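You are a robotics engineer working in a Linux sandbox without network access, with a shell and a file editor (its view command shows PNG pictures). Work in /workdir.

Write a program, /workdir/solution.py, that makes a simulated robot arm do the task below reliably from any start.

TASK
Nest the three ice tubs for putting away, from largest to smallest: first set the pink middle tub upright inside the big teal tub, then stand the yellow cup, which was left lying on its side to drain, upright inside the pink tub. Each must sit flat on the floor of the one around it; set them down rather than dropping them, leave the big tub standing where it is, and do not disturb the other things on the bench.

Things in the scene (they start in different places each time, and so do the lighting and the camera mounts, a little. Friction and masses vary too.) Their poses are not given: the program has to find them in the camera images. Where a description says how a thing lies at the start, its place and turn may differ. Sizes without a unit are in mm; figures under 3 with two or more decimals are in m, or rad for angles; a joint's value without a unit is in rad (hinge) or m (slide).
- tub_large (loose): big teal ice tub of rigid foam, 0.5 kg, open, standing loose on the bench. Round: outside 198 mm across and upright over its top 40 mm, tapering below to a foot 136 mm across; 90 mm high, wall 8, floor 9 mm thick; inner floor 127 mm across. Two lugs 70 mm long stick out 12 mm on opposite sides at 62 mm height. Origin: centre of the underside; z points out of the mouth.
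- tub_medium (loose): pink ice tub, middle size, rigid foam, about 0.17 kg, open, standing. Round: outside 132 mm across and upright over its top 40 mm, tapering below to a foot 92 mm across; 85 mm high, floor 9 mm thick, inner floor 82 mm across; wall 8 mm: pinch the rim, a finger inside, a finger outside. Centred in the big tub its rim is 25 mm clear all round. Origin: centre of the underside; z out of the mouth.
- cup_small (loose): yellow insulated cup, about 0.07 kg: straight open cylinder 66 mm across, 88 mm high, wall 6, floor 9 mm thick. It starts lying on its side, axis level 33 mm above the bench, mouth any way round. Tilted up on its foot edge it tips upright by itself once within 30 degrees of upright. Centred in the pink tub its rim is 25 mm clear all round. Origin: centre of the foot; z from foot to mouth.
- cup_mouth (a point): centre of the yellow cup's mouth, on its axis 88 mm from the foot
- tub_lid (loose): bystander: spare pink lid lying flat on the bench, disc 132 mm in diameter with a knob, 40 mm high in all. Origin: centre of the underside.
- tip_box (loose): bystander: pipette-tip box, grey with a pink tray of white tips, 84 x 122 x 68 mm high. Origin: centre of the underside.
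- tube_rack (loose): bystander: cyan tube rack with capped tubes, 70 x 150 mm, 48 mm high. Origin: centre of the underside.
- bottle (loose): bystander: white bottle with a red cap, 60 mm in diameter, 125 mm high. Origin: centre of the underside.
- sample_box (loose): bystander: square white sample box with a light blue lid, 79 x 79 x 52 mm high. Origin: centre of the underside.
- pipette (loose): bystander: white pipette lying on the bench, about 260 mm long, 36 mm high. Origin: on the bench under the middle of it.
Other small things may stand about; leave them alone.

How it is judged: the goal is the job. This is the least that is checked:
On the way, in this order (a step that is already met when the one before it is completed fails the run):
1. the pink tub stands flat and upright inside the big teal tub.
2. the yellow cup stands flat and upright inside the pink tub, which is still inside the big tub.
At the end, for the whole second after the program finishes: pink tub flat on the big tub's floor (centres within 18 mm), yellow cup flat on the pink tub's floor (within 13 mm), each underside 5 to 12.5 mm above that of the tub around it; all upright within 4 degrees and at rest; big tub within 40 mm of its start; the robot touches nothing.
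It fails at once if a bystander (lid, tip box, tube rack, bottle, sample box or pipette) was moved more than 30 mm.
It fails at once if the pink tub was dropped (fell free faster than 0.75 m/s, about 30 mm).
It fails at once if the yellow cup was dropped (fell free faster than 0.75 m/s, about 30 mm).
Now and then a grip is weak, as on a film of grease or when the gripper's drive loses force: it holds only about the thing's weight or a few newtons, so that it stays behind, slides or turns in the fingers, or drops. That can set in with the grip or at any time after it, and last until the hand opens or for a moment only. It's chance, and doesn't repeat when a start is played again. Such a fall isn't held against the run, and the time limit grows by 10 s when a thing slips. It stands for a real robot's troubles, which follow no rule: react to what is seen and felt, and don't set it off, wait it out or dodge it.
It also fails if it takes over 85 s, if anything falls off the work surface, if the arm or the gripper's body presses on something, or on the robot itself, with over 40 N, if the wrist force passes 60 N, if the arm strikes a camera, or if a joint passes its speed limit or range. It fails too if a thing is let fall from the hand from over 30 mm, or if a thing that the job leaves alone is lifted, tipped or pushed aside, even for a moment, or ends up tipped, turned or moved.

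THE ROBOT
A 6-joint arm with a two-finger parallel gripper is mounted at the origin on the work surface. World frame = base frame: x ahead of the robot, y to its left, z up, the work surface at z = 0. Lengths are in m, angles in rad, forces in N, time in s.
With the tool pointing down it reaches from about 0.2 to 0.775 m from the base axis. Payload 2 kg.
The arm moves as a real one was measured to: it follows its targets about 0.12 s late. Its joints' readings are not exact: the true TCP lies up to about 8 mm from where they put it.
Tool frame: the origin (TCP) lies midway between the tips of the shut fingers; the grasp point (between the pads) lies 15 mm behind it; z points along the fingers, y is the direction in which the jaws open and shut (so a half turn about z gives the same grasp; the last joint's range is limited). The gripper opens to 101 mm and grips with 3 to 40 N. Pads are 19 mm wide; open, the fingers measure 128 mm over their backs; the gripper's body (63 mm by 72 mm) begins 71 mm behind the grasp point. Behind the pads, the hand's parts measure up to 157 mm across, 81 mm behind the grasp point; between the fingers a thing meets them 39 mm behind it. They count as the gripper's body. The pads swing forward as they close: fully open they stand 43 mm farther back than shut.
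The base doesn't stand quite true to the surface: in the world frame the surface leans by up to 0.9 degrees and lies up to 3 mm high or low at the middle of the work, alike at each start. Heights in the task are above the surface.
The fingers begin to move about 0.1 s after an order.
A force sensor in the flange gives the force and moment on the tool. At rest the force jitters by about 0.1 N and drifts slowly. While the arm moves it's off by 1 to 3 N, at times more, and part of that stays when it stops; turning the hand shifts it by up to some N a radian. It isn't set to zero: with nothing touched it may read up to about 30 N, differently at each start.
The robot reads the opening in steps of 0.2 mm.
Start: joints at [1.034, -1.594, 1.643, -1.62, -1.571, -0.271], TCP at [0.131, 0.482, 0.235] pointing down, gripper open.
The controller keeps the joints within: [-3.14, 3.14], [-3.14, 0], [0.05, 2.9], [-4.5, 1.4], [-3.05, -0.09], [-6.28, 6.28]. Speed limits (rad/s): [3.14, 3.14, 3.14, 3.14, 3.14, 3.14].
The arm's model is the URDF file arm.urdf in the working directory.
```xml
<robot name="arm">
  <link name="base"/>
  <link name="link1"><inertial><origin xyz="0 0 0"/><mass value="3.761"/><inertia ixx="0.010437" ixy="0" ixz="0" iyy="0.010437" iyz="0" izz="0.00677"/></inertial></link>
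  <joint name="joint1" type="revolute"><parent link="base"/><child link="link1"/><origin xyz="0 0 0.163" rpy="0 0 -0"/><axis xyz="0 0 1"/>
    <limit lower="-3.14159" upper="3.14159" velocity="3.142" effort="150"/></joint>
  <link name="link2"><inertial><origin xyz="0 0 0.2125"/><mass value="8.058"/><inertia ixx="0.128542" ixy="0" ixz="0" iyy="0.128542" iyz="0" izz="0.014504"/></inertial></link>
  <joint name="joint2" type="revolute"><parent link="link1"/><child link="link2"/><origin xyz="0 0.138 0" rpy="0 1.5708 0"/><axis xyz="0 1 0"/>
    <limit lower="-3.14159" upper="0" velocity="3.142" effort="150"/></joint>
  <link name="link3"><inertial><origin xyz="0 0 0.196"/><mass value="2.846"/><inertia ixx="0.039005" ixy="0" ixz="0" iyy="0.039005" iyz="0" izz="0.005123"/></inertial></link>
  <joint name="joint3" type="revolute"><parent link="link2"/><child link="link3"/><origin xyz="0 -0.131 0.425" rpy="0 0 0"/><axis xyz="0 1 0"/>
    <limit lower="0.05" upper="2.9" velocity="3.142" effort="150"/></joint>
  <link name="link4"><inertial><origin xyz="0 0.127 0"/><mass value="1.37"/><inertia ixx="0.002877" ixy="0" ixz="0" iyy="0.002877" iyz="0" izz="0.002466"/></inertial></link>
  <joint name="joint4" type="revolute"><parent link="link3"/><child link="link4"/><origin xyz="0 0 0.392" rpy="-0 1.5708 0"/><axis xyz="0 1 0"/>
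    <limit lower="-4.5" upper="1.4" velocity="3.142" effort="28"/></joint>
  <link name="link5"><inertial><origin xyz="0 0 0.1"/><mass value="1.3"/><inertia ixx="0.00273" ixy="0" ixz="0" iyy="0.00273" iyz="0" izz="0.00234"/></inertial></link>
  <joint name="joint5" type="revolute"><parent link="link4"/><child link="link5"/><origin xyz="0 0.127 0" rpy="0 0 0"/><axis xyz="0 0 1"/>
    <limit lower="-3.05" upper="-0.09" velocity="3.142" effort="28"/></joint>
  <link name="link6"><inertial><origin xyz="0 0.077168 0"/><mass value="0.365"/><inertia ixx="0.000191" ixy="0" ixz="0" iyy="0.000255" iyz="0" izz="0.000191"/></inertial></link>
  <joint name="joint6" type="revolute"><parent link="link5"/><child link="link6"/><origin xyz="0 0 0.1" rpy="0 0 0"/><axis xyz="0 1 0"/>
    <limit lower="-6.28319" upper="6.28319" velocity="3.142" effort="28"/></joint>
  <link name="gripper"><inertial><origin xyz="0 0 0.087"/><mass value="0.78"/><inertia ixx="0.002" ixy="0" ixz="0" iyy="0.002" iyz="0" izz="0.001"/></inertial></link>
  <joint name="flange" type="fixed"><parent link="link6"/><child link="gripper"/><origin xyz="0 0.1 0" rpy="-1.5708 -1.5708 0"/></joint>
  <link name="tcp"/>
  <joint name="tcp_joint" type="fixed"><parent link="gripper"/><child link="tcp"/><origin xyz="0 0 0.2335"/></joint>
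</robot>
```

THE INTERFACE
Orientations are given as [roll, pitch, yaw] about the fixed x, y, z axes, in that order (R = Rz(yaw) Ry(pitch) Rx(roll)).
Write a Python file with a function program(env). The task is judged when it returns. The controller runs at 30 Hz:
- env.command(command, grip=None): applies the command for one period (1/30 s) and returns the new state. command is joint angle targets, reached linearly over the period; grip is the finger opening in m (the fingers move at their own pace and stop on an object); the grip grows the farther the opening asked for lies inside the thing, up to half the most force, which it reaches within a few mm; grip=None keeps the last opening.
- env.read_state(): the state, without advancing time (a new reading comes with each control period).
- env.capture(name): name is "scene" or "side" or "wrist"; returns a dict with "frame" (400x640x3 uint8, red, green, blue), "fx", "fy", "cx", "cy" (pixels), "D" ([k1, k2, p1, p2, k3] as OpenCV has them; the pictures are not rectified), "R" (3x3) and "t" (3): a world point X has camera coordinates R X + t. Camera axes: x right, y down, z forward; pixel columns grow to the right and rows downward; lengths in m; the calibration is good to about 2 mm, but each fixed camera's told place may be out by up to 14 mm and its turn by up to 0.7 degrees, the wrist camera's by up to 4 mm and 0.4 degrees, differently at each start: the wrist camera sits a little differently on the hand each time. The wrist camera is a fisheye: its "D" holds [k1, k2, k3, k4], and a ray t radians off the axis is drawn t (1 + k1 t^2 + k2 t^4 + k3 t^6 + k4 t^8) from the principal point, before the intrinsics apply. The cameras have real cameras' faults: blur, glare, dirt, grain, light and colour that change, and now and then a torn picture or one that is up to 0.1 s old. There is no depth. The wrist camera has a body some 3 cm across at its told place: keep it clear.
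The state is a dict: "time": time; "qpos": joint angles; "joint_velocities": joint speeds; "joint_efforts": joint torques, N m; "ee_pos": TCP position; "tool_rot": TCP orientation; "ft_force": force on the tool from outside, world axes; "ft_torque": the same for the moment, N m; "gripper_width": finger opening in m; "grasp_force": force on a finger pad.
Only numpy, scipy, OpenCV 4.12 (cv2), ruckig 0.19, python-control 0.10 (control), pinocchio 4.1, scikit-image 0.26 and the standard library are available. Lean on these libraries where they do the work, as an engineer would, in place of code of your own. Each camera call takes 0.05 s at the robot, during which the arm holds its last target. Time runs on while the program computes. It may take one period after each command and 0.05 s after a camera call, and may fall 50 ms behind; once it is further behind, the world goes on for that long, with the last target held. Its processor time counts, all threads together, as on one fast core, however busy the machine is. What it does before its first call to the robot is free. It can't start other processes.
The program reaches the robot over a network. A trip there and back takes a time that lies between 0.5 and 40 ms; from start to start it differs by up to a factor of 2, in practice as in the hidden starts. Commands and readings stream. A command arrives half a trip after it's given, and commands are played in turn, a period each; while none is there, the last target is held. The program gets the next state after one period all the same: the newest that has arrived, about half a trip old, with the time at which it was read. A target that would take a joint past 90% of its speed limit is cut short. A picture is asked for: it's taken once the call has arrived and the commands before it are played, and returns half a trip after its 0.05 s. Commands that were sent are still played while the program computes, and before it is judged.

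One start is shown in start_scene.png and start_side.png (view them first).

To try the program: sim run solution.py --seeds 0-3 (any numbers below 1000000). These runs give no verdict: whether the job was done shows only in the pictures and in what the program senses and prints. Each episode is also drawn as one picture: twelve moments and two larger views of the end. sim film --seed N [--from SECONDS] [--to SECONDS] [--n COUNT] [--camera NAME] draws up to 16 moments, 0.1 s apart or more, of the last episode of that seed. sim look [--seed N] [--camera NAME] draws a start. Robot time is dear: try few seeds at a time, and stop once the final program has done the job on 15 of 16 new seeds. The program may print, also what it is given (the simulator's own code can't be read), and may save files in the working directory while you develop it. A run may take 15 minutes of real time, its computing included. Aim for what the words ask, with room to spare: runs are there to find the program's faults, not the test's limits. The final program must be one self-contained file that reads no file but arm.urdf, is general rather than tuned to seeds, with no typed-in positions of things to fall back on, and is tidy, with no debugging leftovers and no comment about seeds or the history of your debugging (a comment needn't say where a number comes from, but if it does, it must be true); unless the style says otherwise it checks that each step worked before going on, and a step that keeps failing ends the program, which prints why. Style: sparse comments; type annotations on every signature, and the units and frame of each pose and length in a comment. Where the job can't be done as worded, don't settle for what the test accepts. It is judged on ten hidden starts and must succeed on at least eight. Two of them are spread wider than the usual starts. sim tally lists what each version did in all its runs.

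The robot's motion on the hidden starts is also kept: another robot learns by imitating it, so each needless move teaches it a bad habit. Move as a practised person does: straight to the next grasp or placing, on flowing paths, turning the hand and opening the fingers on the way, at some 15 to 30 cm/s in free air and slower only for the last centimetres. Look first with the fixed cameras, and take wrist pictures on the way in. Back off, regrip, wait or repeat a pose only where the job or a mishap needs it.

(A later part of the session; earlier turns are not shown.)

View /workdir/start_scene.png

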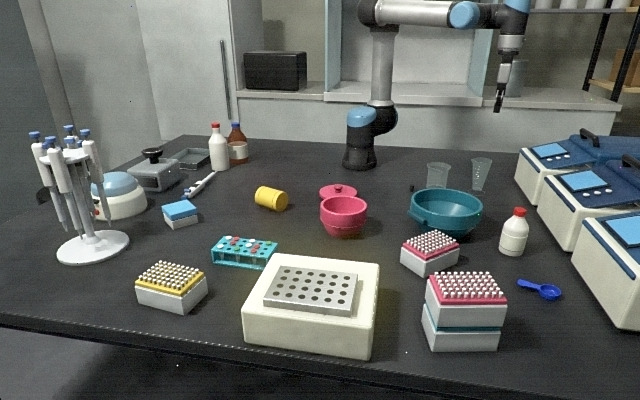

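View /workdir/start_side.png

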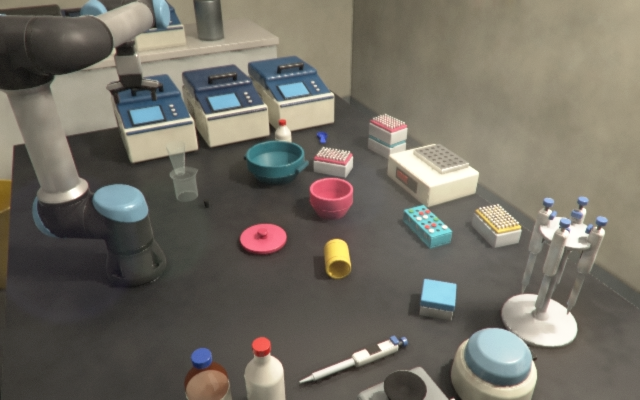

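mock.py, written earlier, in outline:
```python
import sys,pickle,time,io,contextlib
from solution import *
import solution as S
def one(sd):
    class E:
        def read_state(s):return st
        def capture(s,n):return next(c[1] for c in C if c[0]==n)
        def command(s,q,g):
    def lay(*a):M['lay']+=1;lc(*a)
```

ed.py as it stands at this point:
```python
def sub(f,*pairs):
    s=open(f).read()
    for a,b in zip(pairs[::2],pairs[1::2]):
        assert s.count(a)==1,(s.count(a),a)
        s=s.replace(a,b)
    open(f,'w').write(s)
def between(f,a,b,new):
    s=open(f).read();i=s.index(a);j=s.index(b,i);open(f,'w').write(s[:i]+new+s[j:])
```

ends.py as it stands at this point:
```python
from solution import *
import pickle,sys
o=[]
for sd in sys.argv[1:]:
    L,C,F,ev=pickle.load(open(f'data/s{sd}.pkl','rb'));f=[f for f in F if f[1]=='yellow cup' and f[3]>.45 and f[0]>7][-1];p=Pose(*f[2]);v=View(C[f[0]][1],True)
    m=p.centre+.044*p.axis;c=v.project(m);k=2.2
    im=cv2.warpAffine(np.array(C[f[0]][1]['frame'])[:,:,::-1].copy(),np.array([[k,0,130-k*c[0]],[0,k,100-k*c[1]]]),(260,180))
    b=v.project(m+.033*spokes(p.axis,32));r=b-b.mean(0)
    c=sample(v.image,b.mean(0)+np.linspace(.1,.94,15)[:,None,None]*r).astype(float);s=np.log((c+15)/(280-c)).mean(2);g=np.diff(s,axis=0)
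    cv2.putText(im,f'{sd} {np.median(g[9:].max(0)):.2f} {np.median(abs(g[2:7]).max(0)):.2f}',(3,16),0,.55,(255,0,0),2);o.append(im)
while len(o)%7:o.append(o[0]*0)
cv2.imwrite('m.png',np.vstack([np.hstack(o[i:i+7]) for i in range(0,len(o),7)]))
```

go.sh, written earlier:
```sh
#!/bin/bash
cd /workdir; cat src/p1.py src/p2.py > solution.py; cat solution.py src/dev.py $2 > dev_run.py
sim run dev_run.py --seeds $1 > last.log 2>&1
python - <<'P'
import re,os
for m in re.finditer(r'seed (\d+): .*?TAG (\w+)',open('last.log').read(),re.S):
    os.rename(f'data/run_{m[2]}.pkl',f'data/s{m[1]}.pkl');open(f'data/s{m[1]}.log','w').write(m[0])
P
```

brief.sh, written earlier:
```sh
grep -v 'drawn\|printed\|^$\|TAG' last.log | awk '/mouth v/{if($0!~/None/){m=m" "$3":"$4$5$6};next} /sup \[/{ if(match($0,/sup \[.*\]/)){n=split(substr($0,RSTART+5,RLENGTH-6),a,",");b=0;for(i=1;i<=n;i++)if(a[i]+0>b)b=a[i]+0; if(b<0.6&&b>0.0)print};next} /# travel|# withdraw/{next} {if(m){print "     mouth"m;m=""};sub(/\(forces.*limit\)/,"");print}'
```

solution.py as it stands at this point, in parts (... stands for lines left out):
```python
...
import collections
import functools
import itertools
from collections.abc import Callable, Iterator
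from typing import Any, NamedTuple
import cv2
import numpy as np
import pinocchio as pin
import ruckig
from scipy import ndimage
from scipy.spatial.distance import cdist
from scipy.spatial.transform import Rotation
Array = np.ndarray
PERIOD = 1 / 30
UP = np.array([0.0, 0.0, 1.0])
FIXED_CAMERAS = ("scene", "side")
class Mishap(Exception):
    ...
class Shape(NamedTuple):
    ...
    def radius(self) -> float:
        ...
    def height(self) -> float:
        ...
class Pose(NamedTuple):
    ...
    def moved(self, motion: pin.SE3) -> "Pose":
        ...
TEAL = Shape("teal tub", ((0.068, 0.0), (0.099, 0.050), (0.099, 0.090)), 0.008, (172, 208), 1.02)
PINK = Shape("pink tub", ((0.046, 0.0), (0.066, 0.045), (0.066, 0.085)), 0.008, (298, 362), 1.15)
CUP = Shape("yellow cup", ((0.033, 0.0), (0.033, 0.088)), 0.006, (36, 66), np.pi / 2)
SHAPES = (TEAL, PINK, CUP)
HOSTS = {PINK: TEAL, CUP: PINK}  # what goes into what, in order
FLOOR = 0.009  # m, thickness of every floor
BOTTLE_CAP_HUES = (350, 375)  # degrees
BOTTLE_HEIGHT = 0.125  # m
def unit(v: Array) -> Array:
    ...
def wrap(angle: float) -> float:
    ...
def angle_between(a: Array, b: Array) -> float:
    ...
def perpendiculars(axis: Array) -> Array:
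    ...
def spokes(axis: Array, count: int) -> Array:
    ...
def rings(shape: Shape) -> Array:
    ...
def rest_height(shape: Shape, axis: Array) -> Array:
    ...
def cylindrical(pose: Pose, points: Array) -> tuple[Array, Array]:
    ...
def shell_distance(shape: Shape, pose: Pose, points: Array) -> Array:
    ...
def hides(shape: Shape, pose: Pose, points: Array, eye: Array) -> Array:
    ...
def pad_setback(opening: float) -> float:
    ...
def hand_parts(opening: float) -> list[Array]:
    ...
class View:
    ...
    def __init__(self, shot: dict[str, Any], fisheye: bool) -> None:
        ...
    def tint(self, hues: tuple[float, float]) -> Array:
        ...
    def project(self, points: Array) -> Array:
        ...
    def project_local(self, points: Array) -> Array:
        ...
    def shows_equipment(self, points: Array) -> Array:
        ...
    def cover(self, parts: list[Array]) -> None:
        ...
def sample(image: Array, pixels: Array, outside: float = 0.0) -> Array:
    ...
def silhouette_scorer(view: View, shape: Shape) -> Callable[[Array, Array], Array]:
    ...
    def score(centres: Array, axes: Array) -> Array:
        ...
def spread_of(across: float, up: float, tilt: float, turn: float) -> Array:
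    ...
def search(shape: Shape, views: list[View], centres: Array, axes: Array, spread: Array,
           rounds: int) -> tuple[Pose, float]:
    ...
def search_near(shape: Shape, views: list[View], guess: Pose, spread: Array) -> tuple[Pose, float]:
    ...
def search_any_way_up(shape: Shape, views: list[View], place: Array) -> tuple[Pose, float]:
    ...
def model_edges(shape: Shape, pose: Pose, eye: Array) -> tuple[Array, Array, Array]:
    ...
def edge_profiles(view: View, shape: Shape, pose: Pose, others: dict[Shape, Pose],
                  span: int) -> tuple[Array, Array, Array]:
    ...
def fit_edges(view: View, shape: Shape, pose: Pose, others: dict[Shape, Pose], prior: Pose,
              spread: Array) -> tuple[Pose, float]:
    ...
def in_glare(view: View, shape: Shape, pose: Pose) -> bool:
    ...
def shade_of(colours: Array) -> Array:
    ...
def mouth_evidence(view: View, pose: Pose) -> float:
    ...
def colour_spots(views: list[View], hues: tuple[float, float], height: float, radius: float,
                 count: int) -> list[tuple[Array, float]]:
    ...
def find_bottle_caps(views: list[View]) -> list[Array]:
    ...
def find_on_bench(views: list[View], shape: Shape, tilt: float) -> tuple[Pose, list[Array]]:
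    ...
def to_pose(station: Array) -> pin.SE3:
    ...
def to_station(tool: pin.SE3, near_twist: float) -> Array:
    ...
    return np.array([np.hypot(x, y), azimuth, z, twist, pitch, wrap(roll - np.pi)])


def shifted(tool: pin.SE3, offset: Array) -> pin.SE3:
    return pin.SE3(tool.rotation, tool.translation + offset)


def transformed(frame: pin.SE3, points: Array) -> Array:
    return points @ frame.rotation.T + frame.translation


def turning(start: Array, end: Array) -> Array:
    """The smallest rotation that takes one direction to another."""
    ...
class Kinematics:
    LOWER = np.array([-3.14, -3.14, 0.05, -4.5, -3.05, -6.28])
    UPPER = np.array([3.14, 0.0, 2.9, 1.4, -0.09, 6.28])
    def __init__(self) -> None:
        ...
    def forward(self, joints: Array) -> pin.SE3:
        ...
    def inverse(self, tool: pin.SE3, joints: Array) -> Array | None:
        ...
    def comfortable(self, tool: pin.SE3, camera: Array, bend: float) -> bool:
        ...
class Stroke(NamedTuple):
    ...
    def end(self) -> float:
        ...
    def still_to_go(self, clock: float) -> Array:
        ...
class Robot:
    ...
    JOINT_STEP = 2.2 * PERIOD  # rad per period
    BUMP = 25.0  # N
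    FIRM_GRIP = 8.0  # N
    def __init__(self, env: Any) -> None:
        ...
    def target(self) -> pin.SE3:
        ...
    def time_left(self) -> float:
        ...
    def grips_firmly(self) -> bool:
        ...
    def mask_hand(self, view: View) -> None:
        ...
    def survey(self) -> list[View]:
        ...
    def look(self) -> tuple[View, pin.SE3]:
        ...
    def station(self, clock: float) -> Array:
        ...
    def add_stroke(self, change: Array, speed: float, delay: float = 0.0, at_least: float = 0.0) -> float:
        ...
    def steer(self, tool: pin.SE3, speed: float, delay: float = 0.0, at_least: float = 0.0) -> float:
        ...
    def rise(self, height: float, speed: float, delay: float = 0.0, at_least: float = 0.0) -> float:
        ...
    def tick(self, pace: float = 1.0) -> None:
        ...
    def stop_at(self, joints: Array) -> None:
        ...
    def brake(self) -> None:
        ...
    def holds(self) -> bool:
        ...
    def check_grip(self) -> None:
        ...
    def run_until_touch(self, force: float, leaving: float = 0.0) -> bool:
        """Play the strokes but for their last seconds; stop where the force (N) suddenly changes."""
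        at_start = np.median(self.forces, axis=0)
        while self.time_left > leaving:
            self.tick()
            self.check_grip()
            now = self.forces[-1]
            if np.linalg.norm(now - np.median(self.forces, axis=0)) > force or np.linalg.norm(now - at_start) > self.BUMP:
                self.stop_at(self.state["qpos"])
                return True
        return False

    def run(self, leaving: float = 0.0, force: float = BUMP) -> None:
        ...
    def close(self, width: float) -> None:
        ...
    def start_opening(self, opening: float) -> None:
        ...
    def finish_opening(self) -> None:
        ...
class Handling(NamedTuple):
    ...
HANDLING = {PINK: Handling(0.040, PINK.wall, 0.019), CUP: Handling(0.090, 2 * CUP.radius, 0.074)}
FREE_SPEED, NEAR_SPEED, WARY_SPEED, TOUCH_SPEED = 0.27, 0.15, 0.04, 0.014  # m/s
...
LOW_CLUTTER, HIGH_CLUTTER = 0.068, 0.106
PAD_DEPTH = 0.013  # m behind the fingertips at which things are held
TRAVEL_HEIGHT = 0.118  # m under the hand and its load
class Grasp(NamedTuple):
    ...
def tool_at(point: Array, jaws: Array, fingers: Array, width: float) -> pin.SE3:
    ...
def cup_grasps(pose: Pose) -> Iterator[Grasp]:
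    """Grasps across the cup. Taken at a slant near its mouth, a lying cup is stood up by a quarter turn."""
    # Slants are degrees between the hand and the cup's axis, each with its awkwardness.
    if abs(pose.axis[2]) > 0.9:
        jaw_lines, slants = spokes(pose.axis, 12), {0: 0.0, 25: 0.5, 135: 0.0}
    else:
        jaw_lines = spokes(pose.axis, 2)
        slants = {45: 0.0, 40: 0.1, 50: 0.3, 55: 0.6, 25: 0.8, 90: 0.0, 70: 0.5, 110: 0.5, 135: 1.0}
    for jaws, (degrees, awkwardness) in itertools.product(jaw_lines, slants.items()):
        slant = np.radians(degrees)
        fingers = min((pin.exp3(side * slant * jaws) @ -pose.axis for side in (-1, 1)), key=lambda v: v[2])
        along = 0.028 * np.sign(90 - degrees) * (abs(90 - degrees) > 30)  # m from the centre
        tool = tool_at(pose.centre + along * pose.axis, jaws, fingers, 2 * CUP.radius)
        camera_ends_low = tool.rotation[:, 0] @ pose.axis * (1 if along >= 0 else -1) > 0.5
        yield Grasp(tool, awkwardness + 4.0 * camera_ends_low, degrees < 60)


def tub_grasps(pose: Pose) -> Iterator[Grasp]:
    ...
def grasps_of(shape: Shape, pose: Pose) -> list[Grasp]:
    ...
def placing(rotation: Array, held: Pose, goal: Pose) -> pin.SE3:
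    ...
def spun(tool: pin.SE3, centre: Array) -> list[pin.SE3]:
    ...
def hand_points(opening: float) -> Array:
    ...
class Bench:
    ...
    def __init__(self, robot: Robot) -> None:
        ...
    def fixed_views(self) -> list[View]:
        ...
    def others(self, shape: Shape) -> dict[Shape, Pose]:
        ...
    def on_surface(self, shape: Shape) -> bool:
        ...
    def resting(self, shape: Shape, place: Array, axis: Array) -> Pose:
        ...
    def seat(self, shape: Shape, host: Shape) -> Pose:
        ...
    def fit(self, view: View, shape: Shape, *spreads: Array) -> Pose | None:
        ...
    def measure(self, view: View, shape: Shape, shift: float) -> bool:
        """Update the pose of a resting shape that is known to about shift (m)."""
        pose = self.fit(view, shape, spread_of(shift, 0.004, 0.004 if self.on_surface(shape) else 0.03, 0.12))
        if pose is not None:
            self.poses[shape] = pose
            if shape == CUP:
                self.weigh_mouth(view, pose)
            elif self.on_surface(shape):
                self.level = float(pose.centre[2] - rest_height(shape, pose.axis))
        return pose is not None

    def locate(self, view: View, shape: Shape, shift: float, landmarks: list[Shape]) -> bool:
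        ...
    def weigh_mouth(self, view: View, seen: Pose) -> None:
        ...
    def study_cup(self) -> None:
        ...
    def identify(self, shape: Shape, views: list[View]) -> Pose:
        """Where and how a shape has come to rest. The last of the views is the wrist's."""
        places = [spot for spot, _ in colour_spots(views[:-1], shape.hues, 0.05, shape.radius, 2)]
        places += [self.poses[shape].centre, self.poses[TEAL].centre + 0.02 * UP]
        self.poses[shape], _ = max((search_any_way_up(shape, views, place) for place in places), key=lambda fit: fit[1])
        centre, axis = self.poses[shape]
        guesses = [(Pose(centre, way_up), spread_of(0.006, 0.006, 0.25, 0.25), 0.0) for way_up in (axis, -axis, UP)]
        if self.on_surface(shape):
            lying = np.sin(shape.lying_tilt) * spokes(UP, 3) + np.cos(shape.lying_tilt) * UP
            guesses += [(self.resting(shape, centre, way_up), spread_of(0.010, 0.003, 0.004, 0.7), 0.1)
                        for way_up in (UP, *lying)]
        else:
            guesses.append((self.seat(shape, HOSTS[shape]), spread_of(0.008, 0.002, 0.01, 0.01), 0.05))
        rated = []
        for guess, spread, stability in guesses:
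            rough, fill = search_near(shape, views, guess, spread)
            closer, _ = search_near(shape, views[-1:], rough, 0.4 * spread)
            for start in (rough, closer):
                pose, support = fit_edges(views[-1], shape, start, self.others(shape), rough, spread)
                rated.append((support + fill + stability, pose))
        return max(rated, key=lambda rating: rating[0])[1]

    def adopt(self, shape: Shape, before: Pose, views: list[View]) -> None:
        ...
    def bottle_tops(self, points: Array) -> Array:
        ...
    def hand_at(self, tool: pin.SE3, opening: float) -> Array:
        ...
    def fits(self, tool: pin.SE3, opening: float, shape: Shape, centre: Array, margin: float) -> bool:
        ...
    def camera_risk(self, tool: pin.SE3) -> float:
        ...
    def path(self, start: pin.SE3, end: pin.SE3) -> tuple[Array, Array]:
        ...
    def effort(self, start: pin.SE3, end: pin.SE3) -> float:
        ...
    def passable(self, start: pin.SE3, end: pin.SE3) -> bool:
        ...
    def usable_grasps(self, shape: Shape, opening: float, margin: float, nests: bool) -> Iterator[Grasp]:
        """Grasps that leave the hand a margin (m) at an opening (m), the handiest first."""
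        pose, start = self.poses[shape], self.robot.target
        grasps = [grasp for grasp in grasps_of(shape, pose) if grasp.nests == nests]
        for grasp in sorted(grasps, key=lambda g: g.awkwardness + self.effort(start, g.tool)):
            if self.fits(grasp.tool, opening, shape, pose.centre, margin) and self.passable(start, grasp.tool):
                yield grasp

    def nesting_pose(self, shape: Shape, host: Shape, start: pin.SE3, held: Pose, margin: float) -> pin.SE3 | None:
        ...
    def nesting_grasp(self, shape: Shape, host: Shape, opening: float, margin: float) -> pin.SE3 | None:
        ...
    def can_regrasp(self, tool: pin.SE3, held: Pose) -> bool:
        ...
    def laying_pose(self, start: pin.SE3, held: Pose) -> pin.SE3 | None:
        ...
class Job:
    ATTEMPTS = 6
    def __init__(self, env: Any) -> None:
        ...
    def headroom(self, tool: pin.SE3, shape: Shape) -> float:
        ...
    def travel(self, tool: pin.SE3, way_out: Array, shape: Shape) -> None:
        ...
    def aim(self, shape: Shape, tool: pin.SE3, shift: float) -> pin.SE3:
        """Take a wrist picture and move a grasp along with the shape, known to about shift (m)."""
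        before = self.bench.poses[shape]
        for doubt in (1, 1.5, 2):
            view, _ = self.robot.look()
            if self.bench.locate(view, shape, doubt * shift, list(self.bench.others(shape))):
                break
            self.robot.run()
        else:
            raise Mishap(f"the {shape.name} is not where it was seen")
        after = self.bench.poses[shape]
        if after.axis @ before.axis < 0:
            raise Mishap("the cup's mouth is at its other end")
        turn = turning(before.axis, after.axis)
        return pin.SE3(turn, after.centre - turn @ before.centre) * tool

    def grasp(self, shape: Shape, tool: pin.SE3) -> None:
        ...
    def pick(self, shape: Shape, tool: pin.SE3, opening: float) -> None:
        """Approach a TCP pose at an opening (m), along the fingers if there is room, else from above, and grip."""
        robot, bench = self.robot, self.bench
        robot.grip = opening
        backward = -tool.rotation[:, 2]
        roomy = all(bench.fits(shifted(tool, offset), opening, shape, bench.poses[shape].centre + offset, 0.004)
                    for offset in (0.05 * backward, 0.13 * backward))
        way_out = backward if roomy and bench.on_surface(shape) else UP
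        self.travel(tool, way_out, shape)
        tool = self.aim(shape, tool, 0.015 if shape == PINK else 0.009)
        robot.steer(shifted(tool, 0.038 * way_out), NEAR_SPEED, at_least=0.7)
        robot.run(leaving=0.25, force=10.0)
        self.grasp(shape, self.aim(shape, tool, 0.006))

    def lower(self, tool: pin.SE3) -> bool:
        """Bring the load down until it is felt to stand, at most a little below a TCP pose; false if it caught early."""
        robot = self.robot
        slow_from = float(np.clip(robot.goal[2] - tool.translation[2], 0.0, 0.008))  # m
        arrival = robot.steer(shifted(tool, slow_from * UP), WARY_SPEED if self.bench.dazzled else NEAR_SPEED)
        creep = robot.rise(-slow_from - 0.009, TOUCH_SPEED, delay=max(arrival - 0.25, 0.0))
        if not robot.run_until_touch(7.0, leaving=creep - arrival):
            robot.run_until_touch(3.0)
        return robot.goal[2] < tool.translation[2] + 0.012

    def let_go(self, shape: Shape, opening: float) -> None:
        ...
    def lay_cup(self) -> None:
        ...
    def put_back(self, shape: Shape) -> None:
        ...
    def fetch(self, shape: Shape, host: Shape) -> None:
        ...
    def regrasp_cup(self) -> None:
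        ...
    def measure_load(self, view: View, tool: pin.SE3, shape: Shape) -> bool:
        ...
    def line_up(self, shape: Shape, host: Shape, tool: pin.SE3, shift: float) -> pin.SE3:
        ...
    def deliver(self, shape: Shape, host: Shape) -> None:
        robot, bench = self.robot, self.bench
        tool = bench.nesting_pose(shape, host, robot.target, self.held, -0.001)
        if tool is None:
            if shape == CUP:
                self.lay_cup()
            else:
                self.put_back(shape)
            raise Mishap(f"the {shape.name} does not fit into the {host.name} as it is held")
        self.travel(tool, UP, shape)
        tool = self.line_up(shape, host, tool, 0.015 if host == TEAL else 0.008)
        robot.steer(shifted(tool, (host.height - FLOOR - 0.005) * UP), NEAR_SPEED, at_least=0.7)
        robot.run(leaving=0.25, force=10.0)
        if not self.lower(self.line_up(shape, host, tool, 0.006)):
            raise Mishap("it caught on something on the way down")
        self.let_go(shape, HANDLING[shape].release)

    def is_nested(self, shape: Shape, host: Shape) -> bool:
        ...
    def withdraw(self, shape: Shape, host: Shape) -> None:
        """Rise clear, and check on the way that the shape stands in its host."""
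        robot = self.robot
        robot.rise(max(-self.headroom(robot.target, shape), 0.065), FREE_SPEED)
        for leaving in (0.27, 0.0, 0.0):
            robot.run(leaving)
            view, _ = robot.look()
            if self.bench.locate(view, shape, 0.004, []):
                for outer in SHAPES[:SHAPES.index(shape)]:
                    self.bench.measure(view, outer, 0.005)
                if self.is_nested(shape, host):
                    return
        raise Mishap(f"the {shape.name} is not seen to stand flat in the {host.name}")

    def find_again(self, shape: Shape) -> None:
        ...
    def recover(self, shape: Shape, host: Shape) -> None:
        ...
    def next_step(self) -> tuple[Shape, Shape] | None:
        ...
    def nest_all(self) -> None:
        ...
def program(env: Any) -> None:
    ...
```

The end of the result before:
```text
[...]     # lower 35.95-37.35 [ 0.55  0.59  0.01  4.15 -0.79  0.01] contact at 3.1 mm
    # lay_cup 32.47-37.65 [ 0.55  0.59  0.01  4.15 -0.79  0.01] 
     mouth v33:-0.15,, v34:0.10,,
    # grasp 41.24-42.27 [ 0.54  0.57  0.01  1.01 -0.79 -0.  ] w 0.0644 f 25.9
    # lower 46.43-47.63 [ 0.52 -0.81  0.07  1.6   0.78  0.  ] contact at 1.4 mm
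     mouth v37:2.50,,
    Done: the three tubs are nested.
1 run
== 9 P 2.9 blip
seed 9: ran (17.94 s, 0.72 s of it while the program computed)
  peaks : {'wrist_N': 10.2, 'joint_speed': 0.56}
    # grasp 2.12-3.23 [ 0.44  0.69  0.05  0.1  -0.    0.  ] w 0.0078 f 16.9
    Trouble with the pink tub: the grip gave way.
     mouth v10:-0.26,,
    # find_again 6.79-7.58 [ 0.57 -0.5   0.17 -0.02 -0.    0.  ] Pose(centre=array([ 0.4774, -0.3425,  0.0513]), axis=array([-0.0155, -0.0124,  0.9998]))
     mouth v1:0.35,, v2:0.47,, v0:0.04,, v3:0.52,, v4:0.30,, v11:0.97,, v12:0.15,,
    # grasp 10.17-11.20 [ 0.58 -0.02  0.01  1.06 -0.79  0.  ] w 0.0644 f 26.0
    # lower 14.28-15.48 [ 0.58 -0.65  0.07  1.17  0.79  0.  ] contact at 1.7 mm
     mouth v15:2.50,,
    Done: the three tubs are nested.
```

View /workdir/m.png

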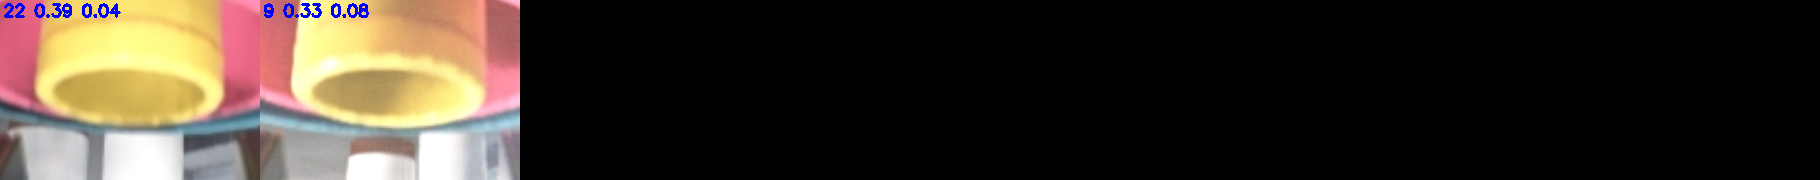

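```bash
cd /workdir; cat > dbg.py <<'E'
import mock,sys
from solution import *
o=Job.regrasp_cup
def r(s):
    b=s.bench;p=b.poses[CUP];print(p,s.robot.goal)
    for g in grasps_of(CUP,p):
        if g.nests and g.awkwardness<1:print(g.awkwardness,b.fits(g.tool,.09,CUP,p.centre,.003),b.passable(s.robot.target,g.tool),b.nesting_pose(CUP,PINK,g.tool,p.moved(g.tool.inverse()),.002) is not None,[bool(mock.K.comfortable(shifted(g.tool,h*UP),s.robot.mount.translation,.3)) for h in(0,.04,.08,.12,.145,.17)])
    sys.stderr.write(sys.stdout.getvalue());raise SystemExit
Job.regrasp_cup=r
mock.one(int(sys.argv[1]))
E
python dbg.py 647 2>&1; python dbg.py 648 2>&1
```

```text
Pose(centre=array([0.516, 0.346, 0.032]), axis=array([ 0.865, -0.501, -0.   ])) [ 0.617  0.604  0.014 -1.129 -0.785 -0.   ]
0.0 True False True [True, True, True, True, True, True]
0.1 False False True [True, True, True, True, True, True]
0.3 True False True [True, True, True, True, True, True]
0.6 True False True [True, True, True, True, True, True]
Pose(centre=array([ 0.581, -0.304,  0.032]), axis=array([0.676, 0.737, 0.   ])) [ 0.653 -0.495  0.014  1.324 -0.785  0.   ]
0.0 True False True [True, True, True, True, True, True]
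0.1 False False True [False, False, False, False, False, False]
0.3 True False True [True, True, True, True, True, True]
0.6 True False True [True, True, True, True, True, True]
```

```bash
cd /workdir; python - <<'E' 2>&1
from ed import *
f='src/p2.py'
sub(f,"110: 0.5, 135: 1.0}","110: 0.5, 135: 8.0}",
'''            if self.fits(grasp.tool, opening, shape, pose.centre, margin) and self.passable(start, grasp.tool):
''','''            if (self.fits(grasp.tool, opening, shape, pose.centre, margin)
                    and any(self.passable(start, end) for end in (grasp.tool, pointing_down(grasp.tool)))):
''',
'''        self.travel(tool, way_out, shape)
''','''        if not bench.passable(robot.target, tool):
            self.travel(pointing_down(tool), UP, shape)
        self.travel(tool, way_out, shape)
''',
"def transformed(",'''def pointing_down(tool: pin.SE3) -> pin.SE3:
    return to_pose(to_station(tool, 0.0) * [1, 1, 1, 1, 0, 0])


def transformed(''',
"for way_up in (UP, *lying)]","for way_up in (*standing, *lying)]",
"        if self.on_surface(shape):\n            lying","        standing = (UP, -UP) if shape == CUP else (UP,)\n        if self.on_surface(shape):\n            lying",
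"            guesses.append((self.seat(shape, HOSTS[shape]), spread_of(0.008, 0.002, 0.01, 0.01), 0.05))\n",
"            seat = self.seat(shape, HOSTS[shape]).centre\n            guesses += [(Pose(seat, way_up), spread_of(0.008, 0.002, 0.01, 0.01), 0.05) for way_up in standing]\n",
"        guesses = [(Pose(centre, way_up)","        # Each guess has its spread, and a bonus if it is a stable way to rest.\n        guesses = [(Pose(centre, way_up)",
'''            now = self.forces[-1]
            if np.linalg.norm(now - np.median(self.forces, axis=0)) > force or np.linalg.norm(now - at_start) > self.BUMP:
''','''            sudden, overall = np.linalg.norm(self.forces[-1] - [np.median(self.forces, axis=0), at_start], axis=1)
            if sudden > force or overall > self.BUMP:
''',
"Bring the load down until it is felt to stand, at most a little below a TCP pose; false if it caught early.","Lower the load until it is felt to stand, at most a little below a TCP pose; false if it caught early.",
'''Mishap(f"the {shape.name} is not where it was seen")''','''Mishap("it is not where it was seen")''',
'''"the cup's mouth is at its other end"''','''"its mouth is at the other end"''',
'''f"the {shape.name} is not seen to stand''','''f"it is not seen to stand''',
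'''f"the {shape.name} does not fit into''','''f"it does not fit into''')
E
cat src/p1.py src/p2.py > solution.py; awk 'length>120{print FILENAME": "FNR}' solution.py; OMP_NUM_THREADS=1 python mock.py 1200 2>&1 | tail -24; ./go.sh 30-35; bash brief.sh; python ends.py 30 31 32 33 34 35
```

View /workdir/m.png

```text
964 [0.534 0.537 0.414] [-0.221  0.484  0.142] -1.99 {'hand': -0.001, 'load': 0.026, 'cam': 0.196, 'dq': 2.113, 'lay': 0.0, 'cpu': 0.03, 'q3': 1.643, 'rb': 0.233, 'turn': 3.012, 'v': 0.282, 't': 16.392, 'sd': 964.0} 
hand 0.005 [-0.001  0.004  0.005  0.005  0.005]
load 0.025 [0.023 0.023 0.025 0.026 0.028]
cam 0.168 [0.08  0.081 0.188 0.25  0.262]
dq 1.498 [0.669 0.962 1.525 1.827 2.197]
lay 0.179 [0. 0. 0. 1. 1.]
cpu 0.042 [0.018 0.029 0.042 0.054 0.062]
q3 1.139 [0.454 0.668 1.15  1.571 1.643]
rb 0.304 [0.167 0.211 0.302 0.382 0.382]
turn 3.22 [0.279 1.062 3.3   5.253 6.805]
v 0.296 [0.273 0.28  0.296 0.31  0.322]
t 18.805 [14.592 15.992 18.425 22.758 27.558]
sd 599.5 [   0.     59.95  599.5  1139.05 1199.  ]
seed 30: ran (21.36 s, 0.33 s of it while the program computed)
  peaks : {'wrist_N': 10.38, 'joint_speed': 0.3}
    # grasp 3.78-4.85 [ 0.56 -0.07  0.05  0.07 -0.    0.  ] w 0.0090 f 17.5
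    # lower 7.04-8.31 [ 0.5  -0.51  0.06 -0.01  0.02 -0.01] contact at 1.3 mm
     mouth v2:-0.99,, v3:1.23,, v4:0.96,, v5:1.97,, v6:2.00,, v8:1.52,, v9:1.28,,
    # grasp 12.61-13.64 [ 0.63  0.69  0.01  0.32 -0.79  0.  ] w 0.0644 f 27.6
    # lower 17.79-18.89 [ 0.48 -0.65  0.07  0.36  0.79  0.  ] contact at 3.0 mm
     mouth v12:1.14,,
    Done: the three tubs are nested.
seed 31: ran (23.7 s, 0.38 s of it while the program computed)
  peaks : {'wrist_N': 10.41, 'joint_speed': 0.48}
    # grasp 3.02-4.08 [ 0.58  0.31  0.05  0.08 -0.   -0.  ] w 0.0088 f 17.4
    # lower 7.59-8.86 [ 0.68 -0.56  0.06  0.17  0.01  0.01] contact at 1.0 mm
     mouth v1:0.50,, v0:1.40,, v3:0.50,, v4:0.43,, v5:1.05,, v6:1.12,, v9:0.12,,
    # grasp 12.10-13.13 [0.67 0.03 0.   2.42 0.   0.  ] w 0.0644 f 23.5
    # lower 13.92-14.65 [ 0.67  0.03  0.    1.9   0.   -0.  ] contact at 2.2 mm
    # lay_cup 13.13-14.98 [ 0.67  0.03  0.    1.9   0.   -0.  ] 
    # grasp 16.32-17.02 [ 0.67  0.02  0.01  1.91 -0.79 -0.  ] w 0.0647 f 22.2
    # lower 20.07-21.24 [ 0.68 -0.5   0.07  1.9   0.78 -0.  ] contact at 1.9 mm
     mouth v13:2.50,,
    Done: the three tubs are nested.
seed 32: ran (22.33 s, 0.38 s of it while the program computed)
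  peaks : {'wrist_N': 9.64, 'joint_speed': 0.57}
    # grasp 4.88-5.97 [ 0.67 -0.45  0.06  0.06 -0.    0.  ] w 0.0086 f 17.9
    # lower 8.93-10.08 [ 0.53  0.22  0.07  0.18  0.02 -0.01] contact at 3.3 mm
     mouth v2:-0.35,, v0:1.54,, v5:0.79,, v6:0.90,, v8:0.50,, v9:1.14,,
    # grasp 13.88-14.91 [ 0.57  0.56  0.01 -1.84 -0.79 -0.  ] w 0.0644 f 23.3
    Trouble with the yellow cup: the grip gave way.
    # lower 18.46-19.86 [ 0.54  0.13  0.07 -1.86  0.75 -0.  ] contact at -1.3 mm
     mouth v13:2.50,,
    Done: the three tubs are nested.
seed 33: ran (19.87 s, 0.34 s of it while the program computed)
  peaks : {'wrist_N': 9.65, 'joint_speed': 0.53}
    # grasp 2.97-4.07 [ 0.51  0.29  0.05  0.1  -0.   -0.  ] w 0.0078 f 18.8
    # lower 7.22-8.43 [ 0.51 -0.67  0.06  0.01  0.02  0.  ] contact at 2.1 mm
     mouth v2:0.33,, v3:-0.05,, v4:0.09,, v5:2.00,, v6:2.00,, v8:1.79,, v9:1.05,,
    # grasp 12.08-13.08 [ 0.53  0.13  0.01  1.67 -0.79  0.  ] w 0.0646 f 22.7
    # lower 16.18-17.41 [ 0.52 -0.59  0.07  1.6   0.78  0.  ] contact at 1.1 mm
     mouth v12:2.50,,
    Done: the three tubs are nested.
seed 34: ran (22.16 s, 0.47 s of it while the program computed)
  peaks : {'wrist_N': 10.9, 'joint_speed': 0.54}
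    # grasp 5.00-6.10 [ 0.5  -0.77  0.05 -0.02 -0.   -0.  ] w 0.0074 f 18.0
    # lower 9.25-10.42 [ 0.51  0.15  0.06 -0.15  0.02  0.01] contact at 2.6 mm
     mouth v1:1.22,, v0:-0.02,, v5:0.32,, v6:0.57,,
    # grasp 14.21-15.24 [ 0.55  0.77  0.01  2.47 -0.79 -0.  ] w 0.0646 f 22.7
    # lower 18.33-19.70 [0.54 0.24 0.07 2.47 0.8  0.  ] contact at -0.7 mm
     mouth v12:2.50,,
    Done: the three tubs are nested.
seed 35: ran (21.45 s, 0.36 s of it while the program computed)
  peaks : {'wrist_N': 10.37, 'joint_speed': 0.39}
    # grasp 2.89-3.99 [ 0.5   0.32  0.05  0.07 -0.    0.  ] w 0.0080 f 16.6
    # lower 7.12-8.36 [ 0.65 -0.44  0.06  0.05  0.03 -0.01] contact at 1.6 mm
     mouth v2:0.63,, v0:0.15,, v4:0.88,, v5:2.00,, v6:2.00,, v8:0.39,, v9:1.32,,
    # grasp 12.58-13.62 [ 0.5   0.69  0.01  0.82 -0.79  0.  ] w 0.0644 f 26.6
    # lower 17.68-18.95 [ 0.65 -0.56  0.07  1.02  0.78 -0.  ] contact at 0.8 mm
     mouth v12:2.50,,
    Done: the three tubs are nested.
6 run
```

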